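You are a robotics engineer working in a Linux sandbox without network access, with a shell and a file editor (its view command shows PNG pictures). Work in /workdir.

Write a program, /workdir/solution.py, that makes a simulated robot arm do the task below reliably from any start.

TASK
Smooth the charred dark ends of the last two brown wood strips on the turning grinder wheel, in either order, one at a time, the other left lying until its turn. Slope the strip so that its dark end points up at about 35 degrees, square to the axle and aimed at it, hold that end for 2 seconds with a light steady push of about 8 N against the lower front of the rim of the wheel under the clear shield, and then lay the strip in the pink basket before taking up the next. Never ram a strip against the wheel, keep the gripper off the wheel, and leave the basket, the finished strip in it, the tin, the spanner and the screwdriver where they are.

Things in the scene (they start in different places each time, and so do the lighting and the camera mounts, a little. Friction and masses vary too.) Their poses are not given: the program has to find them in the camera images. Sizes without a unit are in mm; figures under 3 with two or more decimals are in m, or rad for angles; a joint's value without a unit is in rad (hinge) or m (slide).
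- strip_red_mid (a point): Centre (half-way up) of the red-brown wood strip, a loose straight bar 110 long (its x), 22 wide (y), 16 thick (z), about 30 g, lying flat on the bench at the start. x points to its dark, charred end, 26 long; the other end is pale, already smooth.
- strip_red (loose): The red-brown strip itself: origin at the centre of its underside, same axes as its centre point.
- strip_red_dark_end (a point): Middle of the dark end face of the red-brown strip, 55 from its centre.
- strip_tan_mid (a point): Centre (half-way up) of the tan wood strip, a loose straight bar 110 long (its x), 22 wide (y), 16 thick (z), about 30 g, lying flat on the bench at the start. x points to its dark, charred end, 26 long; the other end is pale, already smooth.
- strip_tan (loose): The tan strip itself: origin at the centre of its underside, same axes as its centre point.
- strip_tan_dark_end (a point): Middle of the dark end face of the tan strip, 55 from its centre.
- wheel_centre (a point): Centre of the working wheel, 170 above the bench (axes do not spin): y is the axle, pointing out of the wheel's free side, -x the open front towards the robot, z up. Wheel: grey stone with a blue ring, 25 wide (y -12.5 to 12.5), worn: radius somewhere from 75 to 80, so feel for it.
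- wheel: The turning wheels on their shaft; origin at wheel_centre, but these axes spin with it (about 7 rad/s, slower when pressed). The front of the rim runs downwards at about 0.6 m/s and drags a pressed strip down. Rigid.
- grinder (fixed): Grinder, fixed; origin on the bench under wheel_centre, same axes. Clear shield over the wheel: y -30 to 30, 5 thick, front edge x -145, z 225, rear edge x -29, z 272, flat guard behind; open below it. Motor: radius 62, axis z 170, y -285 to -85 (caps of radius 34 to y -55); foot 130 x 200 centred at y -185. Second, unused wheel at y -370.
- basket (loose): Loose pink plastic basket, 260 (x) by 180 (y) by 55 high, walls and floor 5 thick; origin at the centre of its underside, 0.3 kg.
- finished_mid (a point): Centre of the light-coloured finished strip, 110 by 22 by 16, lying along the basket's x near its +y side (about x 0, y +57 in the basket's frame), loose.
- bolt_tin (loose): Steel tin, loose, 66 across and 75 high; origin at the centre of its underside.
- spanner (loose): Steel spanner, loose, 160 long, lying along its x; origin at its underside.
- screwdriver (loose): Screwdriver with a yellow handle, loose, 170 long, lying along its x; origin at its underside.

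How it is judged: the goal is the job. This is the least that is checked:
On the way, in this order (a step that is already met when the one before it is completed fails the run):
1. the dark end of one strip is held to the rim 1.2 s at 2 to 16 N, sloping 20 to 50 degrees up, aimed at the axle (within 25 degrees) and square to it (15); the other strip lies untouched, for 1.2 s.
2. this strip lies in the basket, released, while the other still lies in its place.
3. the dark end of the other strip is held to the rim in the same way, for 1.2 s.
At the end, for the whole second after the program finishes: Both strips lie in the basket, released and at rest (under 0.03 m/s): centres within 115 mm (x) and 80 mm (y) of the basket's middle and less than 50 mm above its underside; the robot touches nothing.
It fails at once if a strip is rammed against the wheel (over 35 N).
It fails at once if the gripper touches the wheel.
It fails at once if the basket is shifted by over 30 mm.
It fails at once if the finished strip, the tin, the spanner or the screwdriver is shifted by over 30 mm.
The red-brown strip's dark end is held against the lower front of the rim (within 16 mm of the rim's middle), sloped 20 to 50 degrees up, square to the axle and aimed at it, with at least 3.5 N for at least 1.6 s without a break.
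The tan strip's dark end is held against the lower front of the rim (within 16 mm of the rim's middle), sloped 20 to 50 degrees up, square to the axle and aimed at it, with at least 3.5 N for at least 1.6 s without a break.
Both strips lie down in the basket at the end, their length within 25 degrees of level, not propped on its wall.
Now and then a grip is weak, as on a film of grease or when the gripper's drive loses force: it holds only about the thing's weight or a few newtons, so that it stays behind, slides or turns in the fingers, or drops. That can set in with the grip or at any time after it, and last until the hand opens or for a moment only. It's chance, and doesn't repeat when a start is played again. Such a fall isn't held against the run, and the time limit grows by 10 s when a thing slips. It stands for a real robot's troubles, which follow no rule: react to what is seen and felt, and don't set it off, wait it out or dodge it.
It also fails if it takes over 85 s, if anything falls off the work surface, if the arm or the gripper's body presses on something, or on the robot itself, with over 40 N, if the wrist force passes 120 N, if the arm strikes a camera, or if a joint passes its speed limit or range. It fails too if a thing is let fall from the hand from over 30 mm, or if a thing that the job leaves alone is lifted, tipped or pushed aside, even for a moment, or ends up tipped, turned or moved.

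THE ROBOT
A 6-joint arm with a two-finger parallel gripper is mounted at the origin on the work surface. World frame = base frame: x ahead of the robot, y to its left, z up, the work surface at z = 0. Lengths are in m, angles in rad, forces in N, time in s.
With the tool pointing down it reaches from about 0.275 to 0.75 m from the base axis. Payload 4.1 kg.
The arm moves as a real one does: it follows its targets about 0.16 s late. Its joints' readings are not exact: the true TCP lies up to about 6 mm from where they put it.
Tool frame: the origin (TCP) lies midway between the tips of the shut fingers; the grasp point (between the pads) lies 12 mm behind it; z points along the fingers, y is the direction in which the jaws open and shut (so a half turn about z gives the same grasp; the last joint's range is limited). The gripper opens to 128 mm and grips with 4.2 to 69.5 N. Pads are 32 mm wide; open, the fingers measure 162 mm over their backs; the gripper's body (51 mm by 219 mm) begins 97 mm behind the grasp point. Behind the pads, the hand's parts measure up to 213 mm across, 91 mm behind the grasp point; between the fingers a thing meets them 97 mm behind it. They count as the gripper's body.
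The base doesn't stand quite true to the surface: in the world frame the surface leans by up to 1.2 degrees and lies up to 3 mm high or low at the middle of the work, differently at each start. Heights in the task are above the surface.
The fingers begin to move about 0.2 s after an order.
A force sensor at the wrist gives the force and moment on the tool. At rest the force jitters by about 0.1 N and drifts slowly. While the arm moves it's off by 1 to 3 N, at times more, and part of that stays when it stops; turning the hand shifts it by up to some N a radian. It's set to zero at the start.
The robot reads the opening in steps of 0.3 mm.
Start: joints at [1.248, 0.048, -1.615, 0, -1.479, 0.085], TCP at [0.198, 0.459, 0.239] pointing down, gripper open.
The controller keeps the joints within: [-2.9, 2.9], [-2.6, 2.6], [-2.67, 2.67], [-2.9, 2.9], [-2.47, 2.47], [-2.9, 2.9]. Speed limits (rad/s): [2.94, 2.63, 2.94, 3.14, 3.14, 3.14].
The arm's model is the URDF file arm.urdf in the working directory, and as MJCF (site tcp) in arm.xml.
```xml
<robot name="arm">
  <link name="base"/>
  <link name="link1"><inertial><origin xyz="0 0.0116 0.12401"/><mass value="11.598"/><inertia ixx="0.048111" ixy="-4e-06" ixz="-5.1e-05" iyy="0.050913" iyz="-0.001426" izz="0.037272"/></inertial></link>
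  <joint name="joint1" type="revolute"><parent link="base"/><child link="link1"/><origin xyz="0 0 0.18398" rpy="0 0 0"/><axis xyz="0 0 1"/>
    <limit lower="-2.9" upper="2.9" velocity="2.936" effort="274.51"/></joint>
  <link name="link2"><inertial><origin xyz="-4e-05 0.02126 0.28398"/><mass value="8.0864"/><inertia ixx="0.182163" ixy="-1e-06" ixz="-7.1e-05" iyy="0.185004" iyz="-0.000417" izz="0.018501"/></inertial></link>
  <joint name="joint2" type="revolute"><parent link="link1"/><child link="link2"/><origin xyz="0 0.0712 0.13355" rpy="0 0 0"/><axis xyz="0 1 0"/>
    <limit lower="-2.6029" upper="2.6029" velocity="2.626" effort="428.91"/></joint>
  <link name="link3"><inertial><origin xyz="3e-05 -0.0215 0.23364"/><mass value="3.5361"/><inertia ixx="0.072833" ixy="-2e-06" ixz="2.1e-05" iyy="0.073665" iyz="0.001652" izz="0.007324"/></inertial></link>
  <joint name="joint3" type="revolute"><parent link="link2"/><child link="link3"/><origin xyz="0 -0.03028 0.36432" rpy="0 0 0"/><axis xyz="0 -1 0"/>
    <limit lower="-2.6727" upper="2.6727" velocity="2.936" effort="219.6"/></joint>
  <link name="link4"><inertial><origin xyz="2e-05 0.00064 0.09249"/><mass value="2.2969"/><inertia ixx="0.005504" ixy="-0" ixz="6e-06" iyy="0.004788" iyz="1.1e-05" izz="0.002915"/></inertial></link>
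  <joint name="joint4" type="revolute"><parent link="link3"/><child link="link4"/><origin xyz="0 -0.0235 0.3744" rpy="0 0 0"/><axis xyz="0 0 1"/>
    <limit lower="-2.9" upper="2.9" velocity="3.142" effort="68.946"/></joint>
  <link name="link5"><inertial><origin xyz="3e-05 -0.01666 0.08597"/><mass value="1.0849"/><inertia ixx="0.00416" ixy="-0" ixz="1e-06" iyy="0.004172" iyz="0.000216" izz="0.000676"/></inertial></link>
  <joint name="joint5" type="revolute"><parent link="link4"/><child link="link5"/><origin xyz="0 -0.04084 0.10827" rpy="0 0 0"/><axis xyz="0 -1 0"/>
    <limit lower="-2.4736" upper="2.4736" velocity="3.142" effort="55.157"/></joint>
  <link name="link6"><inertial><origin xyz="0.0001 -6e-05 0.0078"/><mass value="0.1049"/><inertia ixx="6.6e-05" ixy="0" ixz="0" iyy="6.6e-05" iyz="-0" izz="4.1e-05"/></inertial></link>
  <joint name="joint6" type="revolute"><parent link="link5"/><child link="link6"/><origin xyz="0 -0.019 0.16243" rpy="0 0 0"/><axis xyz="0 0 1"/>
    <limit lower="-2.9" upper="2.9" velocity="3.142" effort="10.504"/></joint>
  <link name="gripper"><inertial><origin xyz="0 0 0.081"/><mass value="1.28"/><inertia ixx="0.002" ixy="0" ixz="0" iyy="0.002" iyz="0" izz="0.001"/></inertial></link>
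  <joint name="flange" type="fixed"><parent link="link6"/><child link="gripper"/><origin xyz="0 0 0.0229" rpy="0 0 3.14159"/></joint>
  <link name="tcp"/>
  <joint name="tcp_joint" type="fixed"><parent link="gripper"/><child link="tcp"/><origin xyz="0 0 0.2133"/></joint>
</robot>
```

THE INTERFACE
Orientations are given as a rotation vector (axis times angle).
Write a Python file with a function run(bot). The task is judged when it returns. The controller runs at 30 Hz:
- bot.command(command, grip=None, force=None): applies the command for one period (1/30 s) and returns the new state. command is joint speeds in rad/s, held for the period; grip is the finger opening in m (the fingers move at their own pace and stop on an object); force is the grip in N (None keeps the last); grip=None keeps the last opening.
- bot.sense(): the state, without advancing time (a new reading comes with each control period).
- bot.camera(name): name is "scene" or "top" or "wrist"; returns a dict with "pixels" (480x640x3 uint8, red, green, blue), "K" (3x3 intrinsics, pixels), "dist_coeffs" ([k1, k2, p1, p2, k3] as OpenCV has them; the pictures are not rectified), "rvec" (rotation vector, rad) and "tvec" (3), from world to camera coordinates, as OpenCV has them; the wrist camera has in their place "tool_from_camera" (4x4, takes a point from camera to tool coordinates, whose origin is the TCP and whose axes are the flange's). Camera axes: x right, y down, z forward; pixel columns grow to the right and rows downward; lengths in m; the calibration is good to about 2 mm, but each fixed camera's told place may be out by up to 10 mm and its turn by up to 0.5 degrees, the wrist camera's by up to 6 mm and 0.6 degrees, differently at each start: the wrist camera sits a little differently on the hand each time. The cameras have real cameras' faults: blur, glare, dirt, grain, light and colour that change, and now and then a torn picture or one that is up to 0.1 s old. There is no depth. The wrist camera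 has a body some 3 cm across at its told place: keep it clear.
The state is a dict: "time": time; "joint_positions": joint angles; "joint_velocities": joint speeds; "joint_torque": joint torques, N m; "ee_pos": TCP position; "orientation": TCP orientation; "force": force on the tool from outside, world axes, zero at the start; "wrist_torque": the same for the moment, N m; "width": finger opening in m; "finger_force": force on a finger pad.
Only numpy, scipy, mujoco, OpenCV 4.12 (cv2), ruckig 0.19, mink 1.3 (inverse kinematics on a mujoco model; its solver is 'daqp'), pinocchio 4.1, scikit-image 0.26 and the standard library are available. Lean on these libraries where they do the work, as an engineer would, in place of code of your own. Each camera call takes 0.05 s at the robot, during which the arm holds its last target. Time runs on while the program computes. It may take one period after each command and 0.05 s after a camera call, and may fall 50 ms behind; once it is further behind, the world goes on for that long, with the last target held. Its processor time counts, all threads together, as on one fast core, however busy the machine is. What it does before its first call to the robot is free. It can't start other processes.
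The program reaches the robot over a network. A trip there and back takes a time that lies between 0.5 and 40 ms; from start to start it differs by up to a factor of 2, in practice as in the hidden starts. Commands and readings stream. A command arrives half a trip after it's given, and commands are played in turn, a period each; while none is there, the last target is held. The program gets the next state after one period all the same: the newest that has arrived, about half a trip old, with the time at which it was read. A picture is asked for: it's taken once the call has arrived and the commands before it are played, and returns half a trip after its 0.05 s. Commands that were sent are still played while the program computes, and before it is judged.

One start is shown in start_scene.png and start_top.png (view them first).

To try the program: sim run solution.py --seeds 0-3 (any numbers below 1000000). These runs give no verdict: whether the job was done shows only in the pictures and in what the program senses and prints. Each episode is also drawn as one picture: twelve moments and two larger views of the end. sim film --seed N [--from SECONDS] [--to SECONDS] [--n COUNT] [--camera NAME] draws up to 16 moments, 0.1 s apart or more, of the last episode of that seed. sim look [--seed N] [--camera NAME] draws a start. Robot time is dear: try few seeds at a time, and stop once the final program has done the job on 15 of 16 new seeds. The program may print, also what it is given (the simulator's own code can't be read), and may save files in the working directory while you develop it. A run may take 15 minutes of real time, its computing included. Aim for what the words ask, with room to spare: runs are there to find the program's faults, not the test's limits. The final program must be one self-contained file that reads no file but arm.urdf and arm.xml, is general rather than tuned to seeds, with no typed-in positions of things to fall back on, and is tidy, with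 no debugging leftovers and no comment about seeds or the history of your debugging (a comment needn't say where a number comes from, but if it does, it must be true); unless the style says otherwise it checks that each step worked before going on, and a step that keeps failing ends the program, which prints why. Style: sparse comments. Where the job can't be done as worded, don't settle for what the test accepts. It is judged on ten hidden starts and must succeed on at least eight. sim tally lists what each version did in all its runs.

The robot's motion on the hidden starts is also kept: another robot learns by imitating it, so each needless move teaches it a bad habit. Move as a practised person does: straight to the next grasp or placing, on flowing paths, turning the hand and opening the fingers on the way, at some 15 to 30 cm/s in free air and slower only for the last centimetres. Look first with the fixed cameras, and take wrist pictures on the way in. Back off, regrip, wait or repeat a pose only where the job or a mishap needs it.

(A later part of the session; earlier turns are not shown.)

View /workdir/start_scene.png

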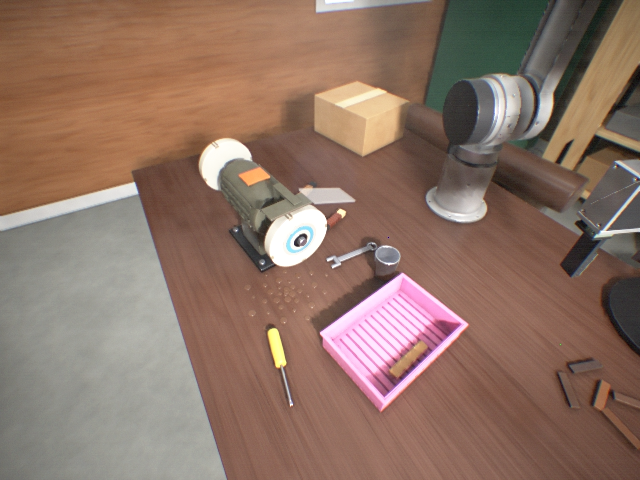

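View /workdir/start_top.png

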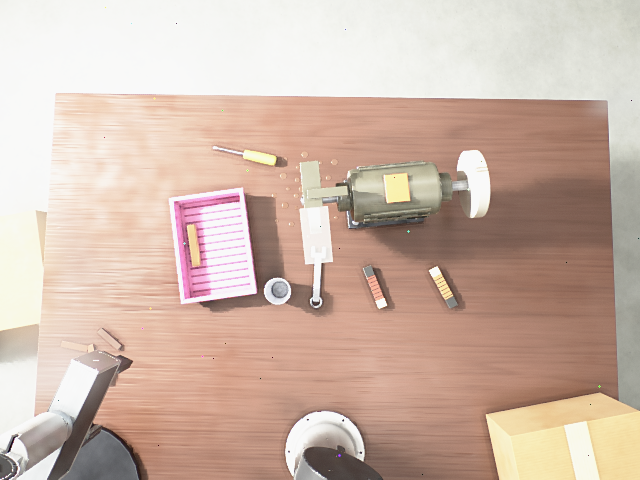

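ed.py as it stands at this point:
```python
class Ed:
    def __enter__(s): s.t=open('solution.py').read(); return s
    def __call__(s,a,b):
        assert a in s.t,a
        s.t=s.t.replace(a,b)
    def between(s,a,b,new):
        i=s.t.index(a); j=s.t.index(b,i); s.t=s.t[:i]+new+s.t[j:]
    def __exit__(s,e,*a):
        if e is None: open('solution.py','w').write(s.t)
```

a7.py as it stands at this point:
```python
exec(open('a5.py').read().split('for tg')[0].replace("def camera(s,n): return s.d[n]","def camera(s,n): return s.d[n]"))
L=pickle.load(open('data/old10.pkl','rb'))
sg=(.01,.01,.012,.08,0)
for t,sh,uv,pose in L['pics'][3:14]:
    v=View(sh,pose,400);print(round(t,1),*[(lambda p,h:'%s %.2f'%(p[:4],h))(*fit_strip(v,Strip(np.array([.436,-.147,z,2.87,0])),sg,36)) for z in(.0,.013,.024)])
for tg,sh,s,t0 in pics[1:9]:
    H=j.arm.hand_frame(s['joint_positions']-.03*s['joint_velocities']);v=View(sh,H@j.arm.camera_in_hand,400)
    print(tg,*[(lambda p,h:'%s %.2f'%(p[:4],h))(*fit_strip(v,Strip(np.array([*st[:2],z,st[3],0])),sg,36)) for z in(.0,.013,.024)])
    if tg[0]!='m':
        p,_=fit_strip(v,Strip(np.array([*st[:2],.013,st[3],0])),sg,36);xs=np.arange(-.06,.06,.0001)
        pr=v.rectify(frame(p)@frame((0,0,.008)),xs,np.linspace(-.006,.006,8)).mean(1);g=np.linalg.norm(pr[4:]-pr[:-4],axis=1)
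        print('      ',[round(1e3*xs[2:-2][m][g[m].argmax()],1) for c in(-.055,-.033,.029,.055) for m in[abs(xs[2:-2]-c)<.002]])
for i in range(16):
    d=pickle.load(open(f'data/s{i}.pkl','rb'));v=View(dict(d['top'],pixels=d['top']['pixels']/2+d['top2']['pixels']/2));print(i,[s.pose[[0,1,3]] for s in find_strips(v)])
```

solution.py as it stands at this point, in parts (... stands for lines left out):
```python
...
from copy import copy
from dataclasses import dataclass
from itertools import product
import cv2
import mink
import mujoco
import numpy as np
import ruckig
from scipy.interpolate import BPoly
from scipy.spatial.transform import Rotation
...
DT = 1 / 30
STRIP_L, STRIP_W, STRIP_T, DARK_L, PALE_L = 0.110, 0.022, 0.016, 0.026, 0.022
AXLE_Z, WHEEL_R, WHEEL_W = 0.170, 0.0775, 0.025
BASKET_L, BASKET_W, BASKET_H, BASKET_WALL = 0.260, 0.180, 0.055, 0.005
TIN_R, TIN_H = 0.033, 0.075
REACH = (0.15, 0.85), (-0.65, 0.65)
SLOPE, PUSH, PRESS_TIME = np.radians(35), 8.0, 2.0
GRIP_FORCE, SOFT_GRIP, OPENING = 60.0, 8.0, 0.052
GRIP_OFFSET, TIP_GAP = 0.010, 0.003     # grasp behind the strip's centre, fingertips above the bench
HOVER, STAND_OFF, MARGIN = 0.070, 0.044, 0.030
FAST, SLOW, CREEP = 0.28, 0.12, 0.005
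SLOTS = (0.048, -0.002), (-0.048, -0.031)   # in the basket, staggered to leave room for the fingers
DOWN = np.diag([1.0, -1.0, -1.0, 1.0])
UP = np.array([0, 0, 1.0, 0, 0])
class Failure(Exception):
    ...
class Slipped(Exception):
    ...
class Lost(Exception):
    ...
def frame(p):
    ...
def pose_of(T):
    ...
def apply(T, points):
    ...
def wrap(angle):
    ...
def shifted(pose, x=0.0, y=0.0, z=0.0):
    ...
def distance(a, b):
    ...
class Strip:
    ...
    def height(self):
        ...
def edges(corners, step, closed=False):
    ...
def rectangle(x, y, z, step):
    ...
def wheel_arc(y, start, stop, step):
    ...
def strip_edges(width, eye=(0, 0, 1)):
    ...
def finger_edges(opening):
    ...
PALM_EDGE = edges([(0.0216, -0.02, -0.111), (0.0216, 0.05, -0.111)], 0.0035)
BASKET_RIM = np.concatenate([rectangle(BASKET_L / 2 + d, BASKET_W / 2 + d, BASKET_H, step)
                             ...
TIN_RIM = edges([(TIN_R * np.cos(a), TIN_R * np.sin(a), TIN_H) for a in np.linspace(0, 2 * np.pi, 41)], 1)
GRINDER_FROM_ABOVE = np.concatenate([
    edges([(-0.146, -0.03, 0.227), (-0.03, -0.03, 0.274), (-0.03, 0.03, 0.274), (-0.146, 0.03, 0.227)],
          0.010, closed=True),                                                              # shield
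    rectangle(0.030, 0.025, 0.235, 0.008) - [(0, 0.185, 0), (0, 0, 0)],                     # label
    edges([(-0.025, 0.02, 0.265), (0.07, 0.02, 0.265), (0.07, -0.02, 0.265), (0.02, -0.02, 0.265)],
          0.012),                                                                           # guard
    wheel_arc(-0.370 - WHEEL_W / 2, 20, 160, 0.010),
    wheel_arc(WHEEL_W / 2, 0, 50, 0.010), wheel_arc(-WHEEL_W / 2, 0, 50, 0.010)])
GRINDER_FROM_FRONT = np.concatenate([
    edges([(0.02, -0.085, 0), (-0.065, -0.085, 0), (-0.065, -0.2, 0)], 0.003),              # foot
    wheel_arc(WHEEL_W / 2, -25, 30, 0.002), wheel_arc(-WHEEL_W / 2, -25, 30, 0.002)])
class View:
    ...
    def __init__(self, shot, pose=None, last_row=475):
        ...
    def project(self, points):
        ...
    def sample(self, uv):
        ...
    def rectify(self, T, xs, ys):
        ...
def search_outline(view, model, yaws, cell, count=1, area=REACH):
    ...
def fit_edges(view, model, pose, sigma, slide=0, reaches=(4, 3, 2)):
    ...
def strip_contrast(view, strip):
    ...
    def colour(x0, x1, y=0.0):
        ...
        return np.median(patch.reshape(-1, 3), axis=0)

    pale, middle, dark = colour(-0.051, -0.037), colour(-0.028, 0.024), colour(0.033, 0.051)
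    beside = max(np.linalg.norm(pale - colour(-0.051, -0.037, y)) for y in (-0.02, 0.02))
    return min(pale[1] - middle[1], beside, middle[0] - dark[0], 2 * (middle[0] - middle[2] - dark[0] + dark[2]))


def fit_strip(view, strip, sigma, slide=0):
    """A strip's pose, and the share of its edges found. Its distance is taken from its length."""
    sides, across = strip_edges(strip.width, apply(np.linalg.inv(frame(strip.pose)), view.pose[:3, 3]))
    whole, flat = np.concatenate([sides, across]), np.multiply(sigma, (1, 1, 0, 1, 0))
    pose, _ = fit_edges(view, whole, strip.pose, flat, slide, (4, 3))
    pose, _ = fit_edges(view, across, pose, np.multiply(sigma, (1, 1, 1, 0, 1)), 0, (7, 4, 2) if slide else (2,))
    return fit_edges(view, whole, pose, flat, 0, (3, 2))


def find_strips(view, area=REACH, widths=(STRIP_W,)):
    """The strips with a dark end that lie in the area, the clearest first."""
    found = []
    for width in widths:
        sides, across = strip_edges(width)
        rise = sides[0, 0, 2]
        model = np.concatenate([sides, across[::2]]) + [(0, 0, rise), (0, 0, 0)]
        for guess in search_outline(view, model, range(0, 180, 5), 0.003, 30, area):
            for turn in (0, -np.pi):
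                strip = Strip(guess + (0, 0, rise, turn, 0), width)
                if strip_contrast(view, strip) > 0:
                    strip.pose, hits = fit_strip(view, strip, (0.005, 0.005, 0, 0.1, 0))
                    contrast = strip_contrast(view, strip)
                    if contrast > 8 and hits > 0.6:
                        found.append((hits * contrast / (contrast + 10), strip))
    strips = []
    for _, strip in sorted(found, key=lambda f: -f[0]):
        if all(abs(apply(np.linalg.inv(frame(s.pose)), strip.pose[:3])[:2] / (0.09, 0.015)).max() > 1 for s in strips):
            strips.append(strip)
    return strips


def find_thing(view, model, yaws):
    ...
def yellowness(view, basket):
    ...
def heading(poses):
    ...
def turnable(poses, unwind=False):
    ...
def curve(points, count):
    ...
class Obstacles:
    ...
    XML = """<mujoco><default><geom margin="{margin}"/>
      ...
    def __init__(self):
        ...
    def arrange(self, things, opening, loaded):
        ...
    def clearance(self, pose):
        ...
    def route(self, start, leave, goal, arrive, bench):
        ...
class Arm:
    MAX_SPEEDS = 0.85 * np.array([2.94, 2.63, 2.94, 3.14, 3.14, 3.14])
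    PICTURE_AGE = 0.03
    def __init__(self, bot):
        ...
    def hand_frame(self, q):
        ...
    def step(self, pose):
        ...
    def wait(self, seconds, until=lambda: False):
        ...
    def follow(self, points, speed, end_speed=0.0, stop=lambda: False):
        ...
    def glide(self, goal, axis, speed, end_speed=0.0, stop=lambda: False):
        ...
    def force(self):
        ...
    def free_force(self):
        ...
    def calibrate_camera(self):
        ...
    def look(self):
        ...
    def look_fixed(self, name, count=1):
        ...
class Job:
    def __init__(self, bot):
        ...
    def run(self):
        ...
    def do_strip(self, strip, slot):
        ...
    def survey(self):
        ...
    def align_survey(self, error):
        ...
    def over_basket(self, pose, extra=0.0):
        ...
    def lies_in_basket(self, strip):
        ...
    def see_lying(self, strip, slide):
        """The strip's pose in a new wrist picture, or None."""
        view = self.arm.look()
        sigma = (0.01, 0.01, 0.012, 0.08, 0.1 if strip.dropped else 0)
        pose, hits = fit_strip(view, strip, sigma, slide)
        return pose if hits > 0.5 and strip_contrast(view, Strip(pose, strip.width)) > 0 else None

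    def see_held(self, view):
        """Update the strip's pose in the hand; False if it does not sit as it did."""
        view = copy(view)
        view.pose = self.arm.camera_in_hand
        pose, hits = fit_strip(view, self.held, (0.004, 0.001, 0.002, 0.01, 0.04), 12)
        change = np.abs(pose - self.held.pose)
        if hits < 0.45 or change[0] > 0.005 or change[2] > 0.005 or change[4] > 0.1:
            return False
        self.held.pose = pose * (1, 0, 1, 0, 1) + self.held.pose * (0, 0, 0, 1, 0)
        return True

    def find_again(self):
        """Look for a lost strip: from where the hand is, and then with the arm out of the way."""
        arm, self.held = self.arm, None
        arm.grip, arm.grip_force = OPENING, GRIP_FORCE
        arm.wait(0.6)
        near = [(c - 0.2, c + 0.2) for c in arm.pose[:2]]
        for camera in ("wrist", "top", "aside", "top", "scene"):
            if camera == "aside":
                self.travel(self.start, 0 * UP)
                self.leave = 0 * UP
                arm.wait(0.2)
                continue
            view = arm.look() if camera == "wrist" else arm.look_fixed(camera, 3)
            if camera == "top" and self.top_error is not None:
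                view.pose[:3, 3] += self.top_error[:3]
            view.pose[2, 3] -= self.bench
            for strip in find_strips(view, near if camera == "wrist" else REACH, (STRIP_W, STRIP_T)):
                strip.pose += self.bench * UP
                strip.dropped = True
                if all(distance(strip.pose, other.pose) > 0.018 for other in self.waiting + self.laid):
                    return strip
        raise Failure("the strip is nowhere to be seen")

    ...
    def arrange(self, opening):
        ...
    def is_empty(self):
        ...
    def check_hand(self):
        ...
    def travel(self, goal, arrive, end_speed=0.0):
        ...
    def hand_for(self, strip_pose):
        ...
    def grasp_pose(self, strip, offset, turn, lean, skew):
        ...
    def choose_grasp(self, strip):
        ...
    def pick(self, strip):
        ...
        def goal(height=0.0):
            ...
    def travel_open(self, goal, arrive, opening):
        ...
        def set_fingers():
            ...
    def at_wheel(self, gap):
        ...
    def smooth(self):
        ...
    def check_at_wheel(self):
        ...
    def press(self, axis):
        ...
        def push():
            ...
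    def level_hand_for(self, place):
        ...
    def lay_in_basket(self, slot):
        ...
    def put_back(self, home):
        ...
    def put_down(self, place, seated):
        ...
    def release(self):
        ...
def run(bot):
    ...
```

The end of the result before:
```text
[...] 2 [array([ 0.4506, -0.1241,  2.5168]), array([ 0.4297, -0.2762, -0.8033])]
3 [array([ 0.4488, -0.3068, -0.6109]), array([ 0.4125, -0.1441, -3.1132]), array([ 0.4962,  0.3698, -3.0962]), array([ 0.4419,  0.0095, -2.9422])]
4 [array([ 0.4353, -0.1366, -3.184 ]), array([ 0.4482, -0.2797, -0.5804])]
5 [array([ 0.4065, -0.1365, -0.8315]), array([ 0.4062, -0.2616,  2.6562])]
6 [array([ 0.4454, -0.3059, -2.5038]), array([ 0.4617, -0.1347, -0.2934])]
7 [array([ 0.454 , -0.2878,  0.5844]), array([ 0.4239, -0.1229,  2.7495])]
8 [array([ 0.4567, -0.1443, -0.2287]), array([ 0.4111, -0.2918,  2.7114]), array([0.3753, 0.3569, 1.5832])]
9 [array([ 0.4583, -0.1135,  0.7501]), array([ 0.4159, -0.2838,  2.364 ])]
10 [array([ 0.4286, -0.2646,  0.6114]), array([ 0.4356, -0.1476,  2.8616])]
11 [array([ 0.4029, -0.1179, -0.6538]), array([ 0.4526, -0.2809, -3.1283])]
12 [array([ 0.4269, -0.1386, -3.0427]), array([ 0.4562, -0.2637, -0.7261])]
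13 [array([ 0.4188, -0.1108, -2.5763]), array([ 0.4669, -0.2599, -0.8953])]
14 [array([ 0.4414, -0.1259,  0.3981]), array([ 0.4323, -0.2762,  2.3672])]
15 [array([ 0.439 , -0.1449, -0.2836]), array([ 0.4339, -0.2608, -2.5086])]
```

```bash
cd /workdir; cat > a8.py <<'E'
exec(open('a5.py').read().split('for tg')[0])
from scipy.signal import find_peaks
L=pickle.load(open('data/old10.pkl','rb'))
V=[(View(sh,pose),np.array([.4393,-.152,.0132,2.853,0])) for t,sh,uv,pose in L['pics'][3:6]]
for tg,sh,s,t0 in [pics[k] for k in(1,6,7,8)]:
    H=j.arm.hand_frame(s['joint_positions']);V.append((View(sh,H@j.arm.camera_in_hand),np.array([.4328,-.2697,.0132,.609,0])))
xs=np.arange(-.065,.065,.0001);ims=[]
for v,p in V:
    im=v.rectify(frame(p)@frame((0,0,.008)),xs,np.arange(-.018,.018,.0002));ims.append(im.transpose(1,0,2))
    pr=im[60:120].mean(1);R=pr[:,0];G=pr[:,1]
    d2=G[:-30]+G[30:]-2*G[15:-15];pk=find_peaks(d2,height=10,distance=25)[0]
    g=np.linalg.norm(pr[4:]-pr[:-4],axis=1)
    print((xs[15:-15][pk]*1e3).round(1),np.array([1e3*xs[2:-2][m][g[m].argmax()] for c in(-.055,-.033,.029,.055) for m in[abs(xs[2:-2]-c)<.002]]))
cv2.imwrite('z1.png',np.vstack(ims)[...,::-1].astype(np.uint8))
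E
python a8.py
```

View /workdir/z1.png

```text
Traceback (most recent call last):
  File "/workdir/a8.py", line 13, in <module>
    print((xs[15:-15][pk]*1e3).round(1),np.array([1e3*xs[2:-2][m][g[m].argmax()] for c in(-.055,-.033,.029,.055) for m in[abs(xs[2:-2]-c)<.002]]))
                                                                  ~^^^
IndexError: boolean index did not match indexed array along axis 0; size of axis is 56 but size of corresponding boolean axis is 1296
```

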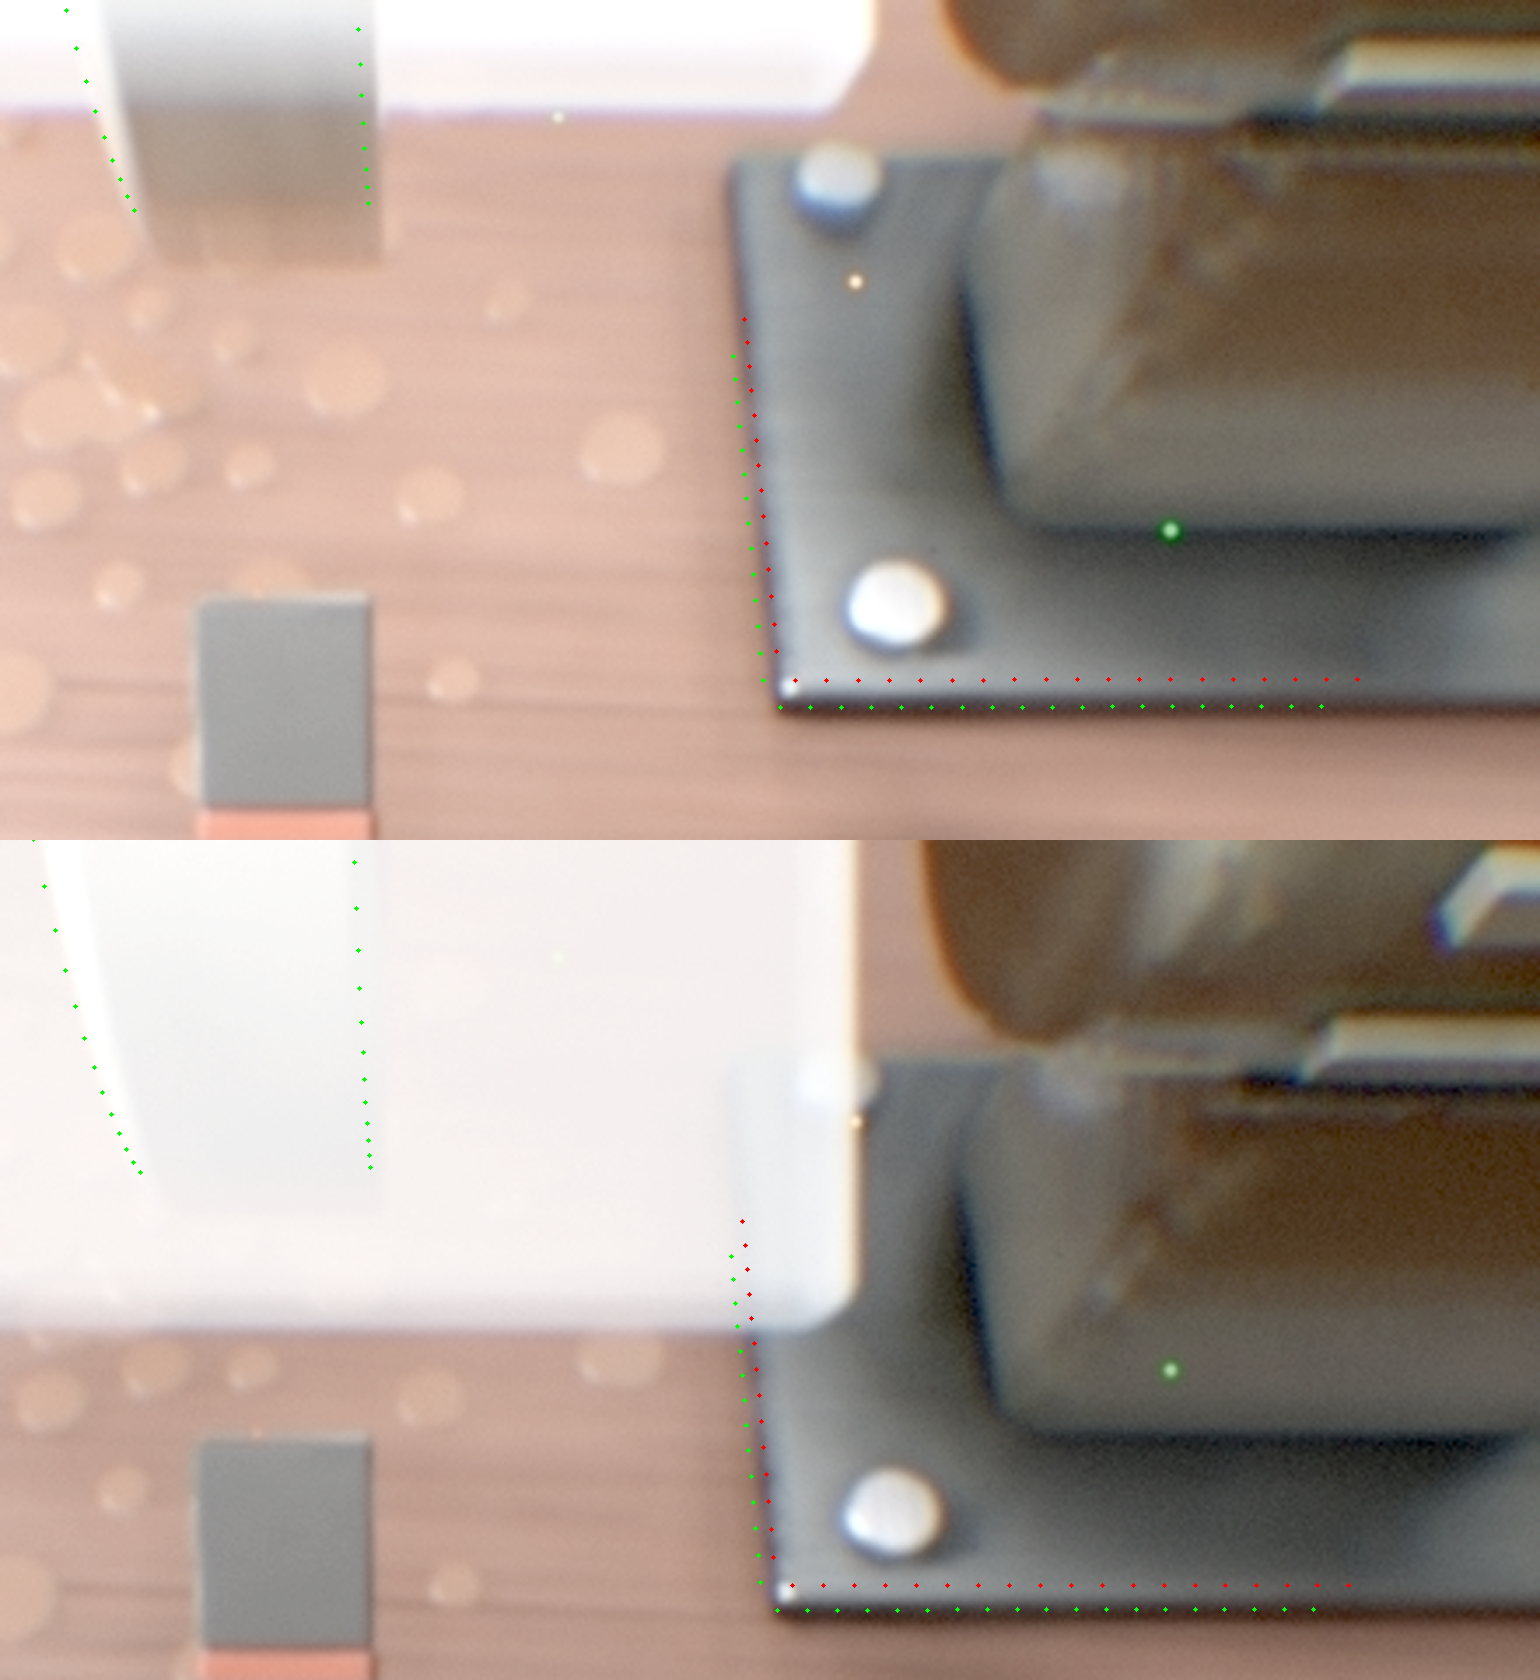

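```bash
cd /workdir; sed -i 's/im\[60:120\]/im[:,60:120]/' a8.py; python a8.py
```

View /workdir/z1.png

```text
[-57.3 -33.3 -26.7 -16.7  -6.8   3.1  13.   22.9  29.4  54.7] [-55.9 -34.6  28.2  53.1]
[-54.8 -31.7 -24.4 -14.5  -4.4   5.5  15.5  25.4  31.7  56.8] [-53.6 -33.   30.7  55.6]
[-56.2 -33.6 -25.6 -15.7  -5.7   4.4  14.5  24.5  30.8  56.2] [-55.1 -35.   29.8  55. ]
[-57.  -32.7 -25.7 -15.7  -5.8   4.   14.3  24.4  30.1  58.7] [-55.9 -34.1  29.2  54.1]
[-56.5 -32.7 -25.5 -15.6  -5.5   4.7  15.   24.8  30.3  59.4] [-54.7 -33.9  29.5  54.8]
[-55.9 -33.1 -25.3 -15.5  -5.3   5.1  15.1  25.1  30.4  55.4  59.1] [-54.3 -34.1  29.6  54.8]
[-61.2 -56.  -32.2 -25.3 -15.   -4.9   4.9  15.   25.2  30.6  55.7  59.1] [-54.7 -33.6  29.9  55.1]
```

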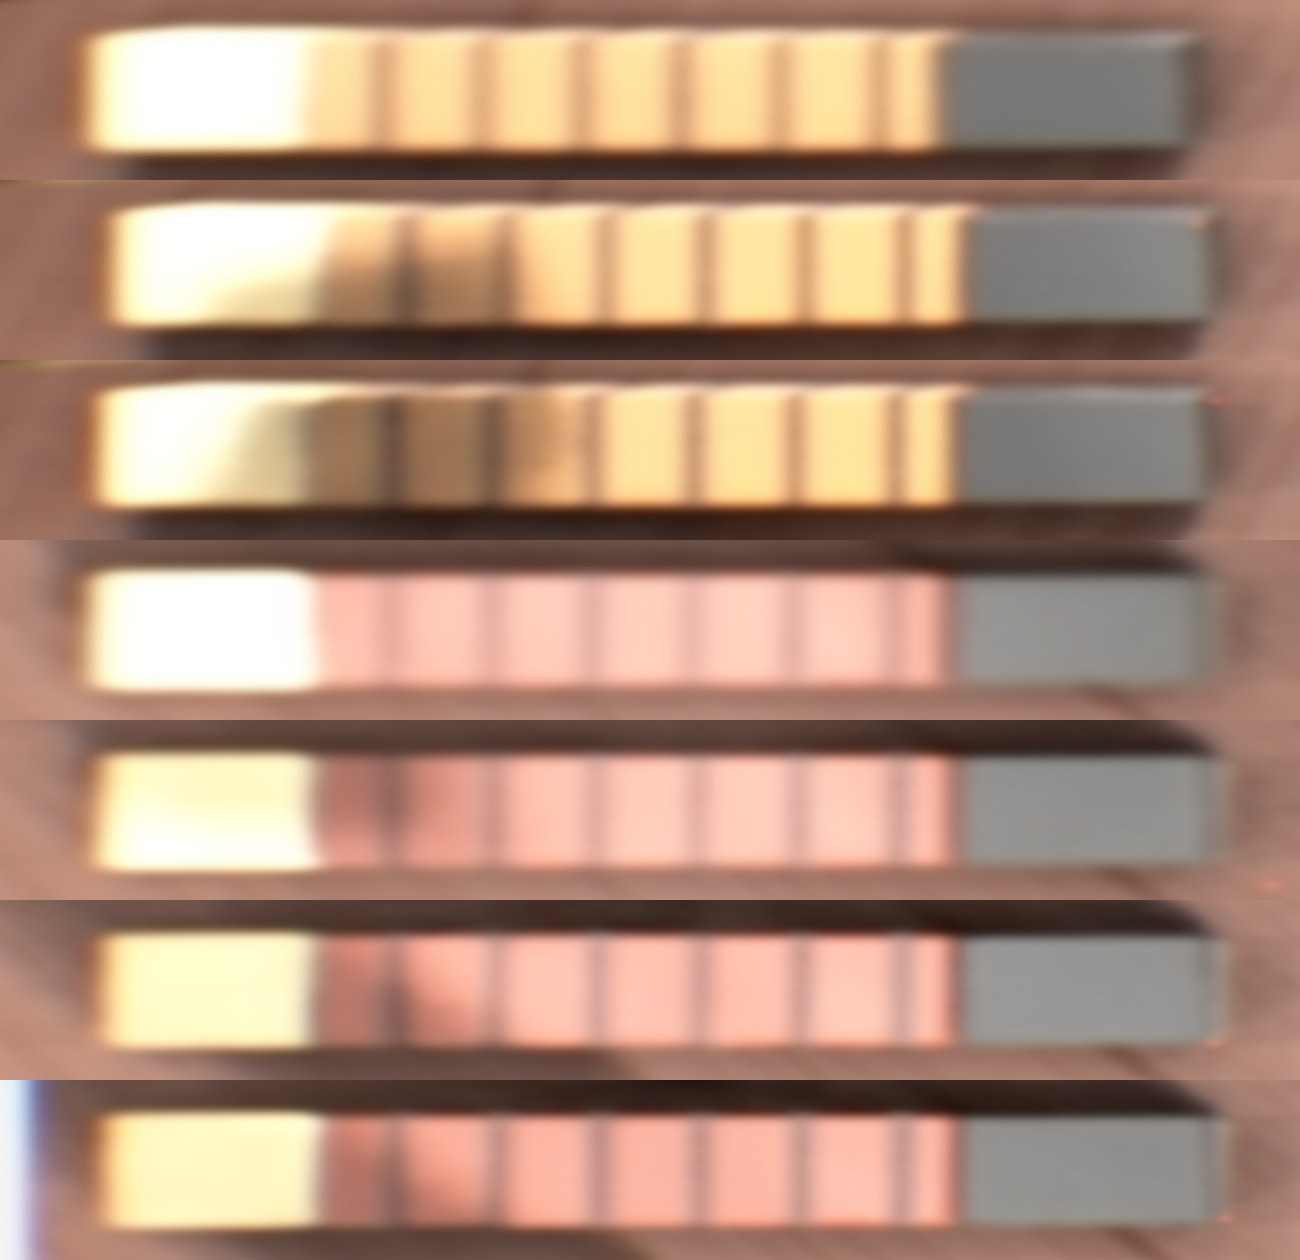

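```bash
cd /workdir; python - <<'E'
from ed import Ed
with Ed() as r:
    r.between("def fit_strip","def find_strips",'''def match_bands(view, strip):
    """Correct a strip's place along its axis, and its distance, by the bands and ribs on its top."""
    top = frame(strip.pose) @ frame((0, 0, strip.height / 2))
    xs = np.arange(-0.085, 0.085, 0.0001)
    band = view.rectify(top, xs, np.linspace(-0.005, 0.005, 11)).mean(1)
    red, green, blue = np.log(band + 15).T

    def step(values):
        return np.roll(values, -10) - np.roll(values, 10)

    rib = np.minimum(np.roll(red + green, 18), np.roll(red + green, -18)) - red - green
    marks = [(-0.0547, step(green + blue), 1.5), (-0.0336, -step(green + blue), 1.5), (0.0299, -step(2 * red), 1.5),
             (0.055, step(2 * (red - green)), 0.5), *((x, 2 * rib, 1) for x in 0.01004 * np.arange(-2.5, 3))]
    shift, scale = np.meshgrid(np.arange(-0.02, 0.02, 0.0002), np.arange(0.9, 1.1, 0.002))
    score = sum(weight * np.sqrt(np.maximum(response, 0))[np.rint((shift + scale * x - xs[0]) * 1e4).astype(int)]
                for x, response, weight in marks)
    best, eye = np.unravel_index(score.argmax(), score.shape), view.pose[:3, 3]
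    centre = eye + (apply(top, (shift[best], 0, 0)) - eye) / scale[best]
    return np.r_[centre - top[:3, 2] * strip.height / 2, strip.pose[3:]]


def fit_strip(view, strip, slide=0):
    """A strip's pose, and the share of its edges found. With a slide, the picture is a close one."""
    sides, across = strip_edges(strip.width, apply(np.linalg.inv(frame(strip.pose)), view.pose[:3, 3]))
    whole = np.concatenate([sides, across])
    pose, hits = fit_edges(view, whole, strip.pose, (0.01, 0.01, 0, 0.08, 0), slide, (5, 3, 2))
    if slide:
        pose = match_bands(view, Strip(pose, strip.width))
        pose, _ = fit_edges(view, sides, pose, (0.003, 0.003, 0, 0.03, 0), 0, (5, 3))
        _, hits = fit_edges(view, whole, pose, (0.0003, 0.0003, 0, 0.003, 0), 0, (3,))
    return pose, hits


''')
    r("fit_strip(view, strip, (0.005, 0.005, 0, 0.1, 0))","fit_strip(view, strip)")
    r('''        sigma = (0.01, 0.01, 0.012, 0.08, 0.1 if strip.dropped else 0)
''','')
    r("fit_strip(view, strip, sigma, slide)","fit_strip(view, strip, slide)")
    r.between("    def see_held","    def find_again",'''    def still_sits(self, view):
        """Whether the strip shows in the fingers as it was grasped. A turned one looks nearer or farther."""
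        view = copy(view)
        view.pose = self.arm.camera_in_hand
        seen = Strip(match_bands(view, self.held), self.held.width)
        x, _, z = apply(np.linalg.inv(frame(self.held.pose)), seen.pose[:3])
        return abs(x) < 0.005 and abs(z) < 0.007

''')
    r("see_held","still_sits")
E
sed -i 's/fit_strip(v,Strip(\(np.array(\[[^]]*\][^]]*\])\|np.array(\[[^]]*\])\)),sg,36)/fit_strip(v,Strip(\1),36)/g; s/,sg,36/,36/' a7.py; sed -i '/if tg\[0\]!=/,+3d' a7.py; cat >> a7.py <<'E'
for tg,sh,s,t0 in pics[9:]:
    v=View(sh,j.arm.camera_in_hand,400);print(tg,match_bands(v,Strip(np.array([.011,0,.005,0,0]))))
E
python a7.py | cut -c1-170
```

```text
4.0 [ 0.4415 -0.1538  0.011   2.8538] 0.81 [ 0.4416 -0.1539  0.0109  2.8538] 0.83 [ 0.4413 -0.1537  0.0115  2.854 ] 0.78
4.5 [ 0.4391 -0.1516  0.0127  2.8533] 0.81 [ 0.4393 -0.1519  0.0116  2.8532] 0.82 [ 0.4391 -0.1516  0.0127  2.8535] 0.80
4.7 [ 0.4397 -0.1517  0.0143  2.8541] 0.71 [ 0.4397 -0.1517  0.0143  2.8543] 0.66 [ 0.4397 -0.1518  0.014   2.8545] 0.74
6.9 [ 0.4396 -0.1519  0.0134  2.8504] 0.65 [ 0.4396 -0.1519  0.0134  2.8516] 0.65 [ 0.4396 -0.1517  0.0139  2.8519] 0.59
7.1 [ 0.4397 -0.1519  0.0134  2.8509] 0.69 [ 0.4396 -0.1519  0.0134  2.8511] 0.68 [ 0.4395 -0.1517  0.0139  2.8513] 0.59
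7.3 [ 0.4397 -0.1519  0.0134  2.8512] 0.68 [ 0.4396 -0.1519  0.0134  2.8511] 0.67 [ 0.4394 -0.1517  0.0139  2.8511] 0.59
7.5 [ 0.4397 -0.1519  0.0134  2.8512] 0.69 [ 0.4394 -0.1517  0.0142  2.8532] 0.53 [ 0.4395 -0.1517  0.0139  2.8528] 0.59
7.7 [ 0.4397 -0.1519  0.0134  2.8509] 0.67 [ 0.4395 -0.1516  0.0142  2.8517] 0.57 [ 0.4395 -0.1516  0.0143  2.8521] 0.54
8.5 [ 0.4397 -0.1519  0.0134  2.8508] 0.66 [ 0.4396 -0.1518  0.0134  2.8515] 0.66 [ 0.4396 -0.1517  0.0139  2.8511] 0.60
8.7 [ 0.4397 -0.1519  0.0134  2.8518] 0.67 [ 0.4394 -0.1516  0.0142  2.8524] 0.56 [ 0.4394 -0.1517  0.0139  2.8515] 0.63
10.8 [ 0.4397 -0.1518  0.0135  2.8521] 0.67 [ 0.4397 -0.1518  0.0134  2.8523] 0.69 [ 0.4396 -0.1517  0.0138  2.8529] 0.65
h120 [ 0.4323 -0.2701  0.0137  0.6064] 0.81 [ 0.4323 -0.2701  0.0142  0.6069] 0.81 [ 0.4326 -0.2699  0.0145  0.6066] 0.82
moving [ 0.4326 -0.2699  0.0134  0.605 ] 0.85 [ 0.4329 -0.2698  0.0142  0.6052] 0.84 [ 0.4328 -0.2699  0.0135  0.6047] 0.85
moving [ 0.4335 -0.2698  0.0148  0.6066] 0.80 [ 0.4332 -0.27    0.0141  0.6065] 0.81 [ 0.4333 -0.2699  0.0141  0.6062] 0.81
moving [ 0.4332 -0.2698  0.014   0.6035] 0.84 [ 0.4333 -0.2697  0.0146  0.6038] 0.84 [ 0.4337 -0.2695  0.0157  0.6031] 0.84
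moving [ 0.4333 -0.2697  0.0142  0.6035] 0.88 [ 0.4333 -0.2697  0.014   0.6034] 0.89 [ 0.433  -0.2698  0.0132  0.6034] 0.87
h60 [ 0.4331 -0.2695  0.0155  0.6064] 0.85 [ 0.4328 -0.2697  0.0144  0.6061] 0.87 [ 0.4329 -0.2696  0.0146  0.6061] 0.87
h20 [ 0.4331 -0.2695  0.0145  0.6087] 0.82 [ 0.4329 -0.2696  0.0142  0.6083] 0.85 [ 0.4331 -0.2695  0.0146  0.6087] 0.75
pre [ 0.4331 -0.2694  0.0142  0.6079] 0.88 [ 0.4329 -0.2695  0.0141  0.6077] 0.76 [ 0.4329 -0.2695  0.0138  0.6081] 0.78
0 [array([ 0.4416, -0.2659,  0.4081]), array([ 0.4592, -0.1165,  2.2426])]
1 [array([ 0.4179, -0.1241, -3.0552]), array([ 0.4305, -0.2913, -0.2022])]
2 [array([ 0.4507, -0.1241,  2.5175]), array([ 0.4296, -0.2762, -0.802 ]), array([0.6233, 0.3866, 1.9706])]
3 [array([ 0.4488, -0.3068, -0.6106]), array([ 0.4126, -0.144 , -3.114 ]), array([ 0.4421,  0.0096, -2.9438]), array([ 0.496 ,  0.3697, -3.1295])]
4 [array([ 0.4353, -0.1366, -3.1837]), array([ 0.4482, -0.2797, -0.5822])]
5 [array([ 0.4065, -0.1365, -0.8359]), array([ 0.4061, -0.2616,  2.6535])]
6 [array([ 0.4617, -0.1346, -0.2912]), array([ 0.4454, -0.3059, -2.5005])]
7 [array([ 0.454 , -0.2878,  0.5856]), array([ 0.4239, -0.1229,  2.7512]), array([0.6064, 0.3727, 2.0752])]
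8 [array([ 0.4567, -0.1443, -0.2304]), array([ 0.4111, -0.2918,  2.7102]), array([0.3753, 0.3569, 1.5825])]
9 [array([ 0.4583, -0.1135,  0.7527]), array([ 0.4159, -0.2838,  2.3632])]
10 [array([ 0.4286, -0.2646,  0.6114]), array([ 0.4355, -0.1475,  2.8626])]
11 [array([ 0.403 , -0.1179, -0.6571]), array([ 0.4527, -0.2809, -3.1289])]
12 [array([ 0.4268, -0.1382, -3.0549]), array([ 0.4562, -0.2637, -0.7238])]
13 [array([ 0.4188, -0.1108, -2.5791]), array([ 0.4669, -0.2599, -0.8929])]
14 [array([ 0.4414, -0.1258,  0.4002]), array([ 0.4322, -0.2762,  2.3692])]
15 [array([ 0.439 , -0.1449, -0.2813]), array([ 0.434 , -0.2609, -2.4996])]
closed [ 0.0101 -0.0001  0.0061  0.      0.    ]
lifted [ 0.0098 -0.      0.0054  0.      0.    ]
via [ 0.0098 -0.      0.0054  0.      0.    ]
s35 [ 0.0099 -0.0001  0.0057  0.      0.    ]
s22 [ 0.0098 -0.      0.0054  0.      0.    ]
contact [ 0.0099 -0.0001  0.0057  0.      0.    ]
b140 [0.0094 0.     0.0046 0.     0.    ]
b70 [0.0094 0.     0.0046 0.     0.    ]
```

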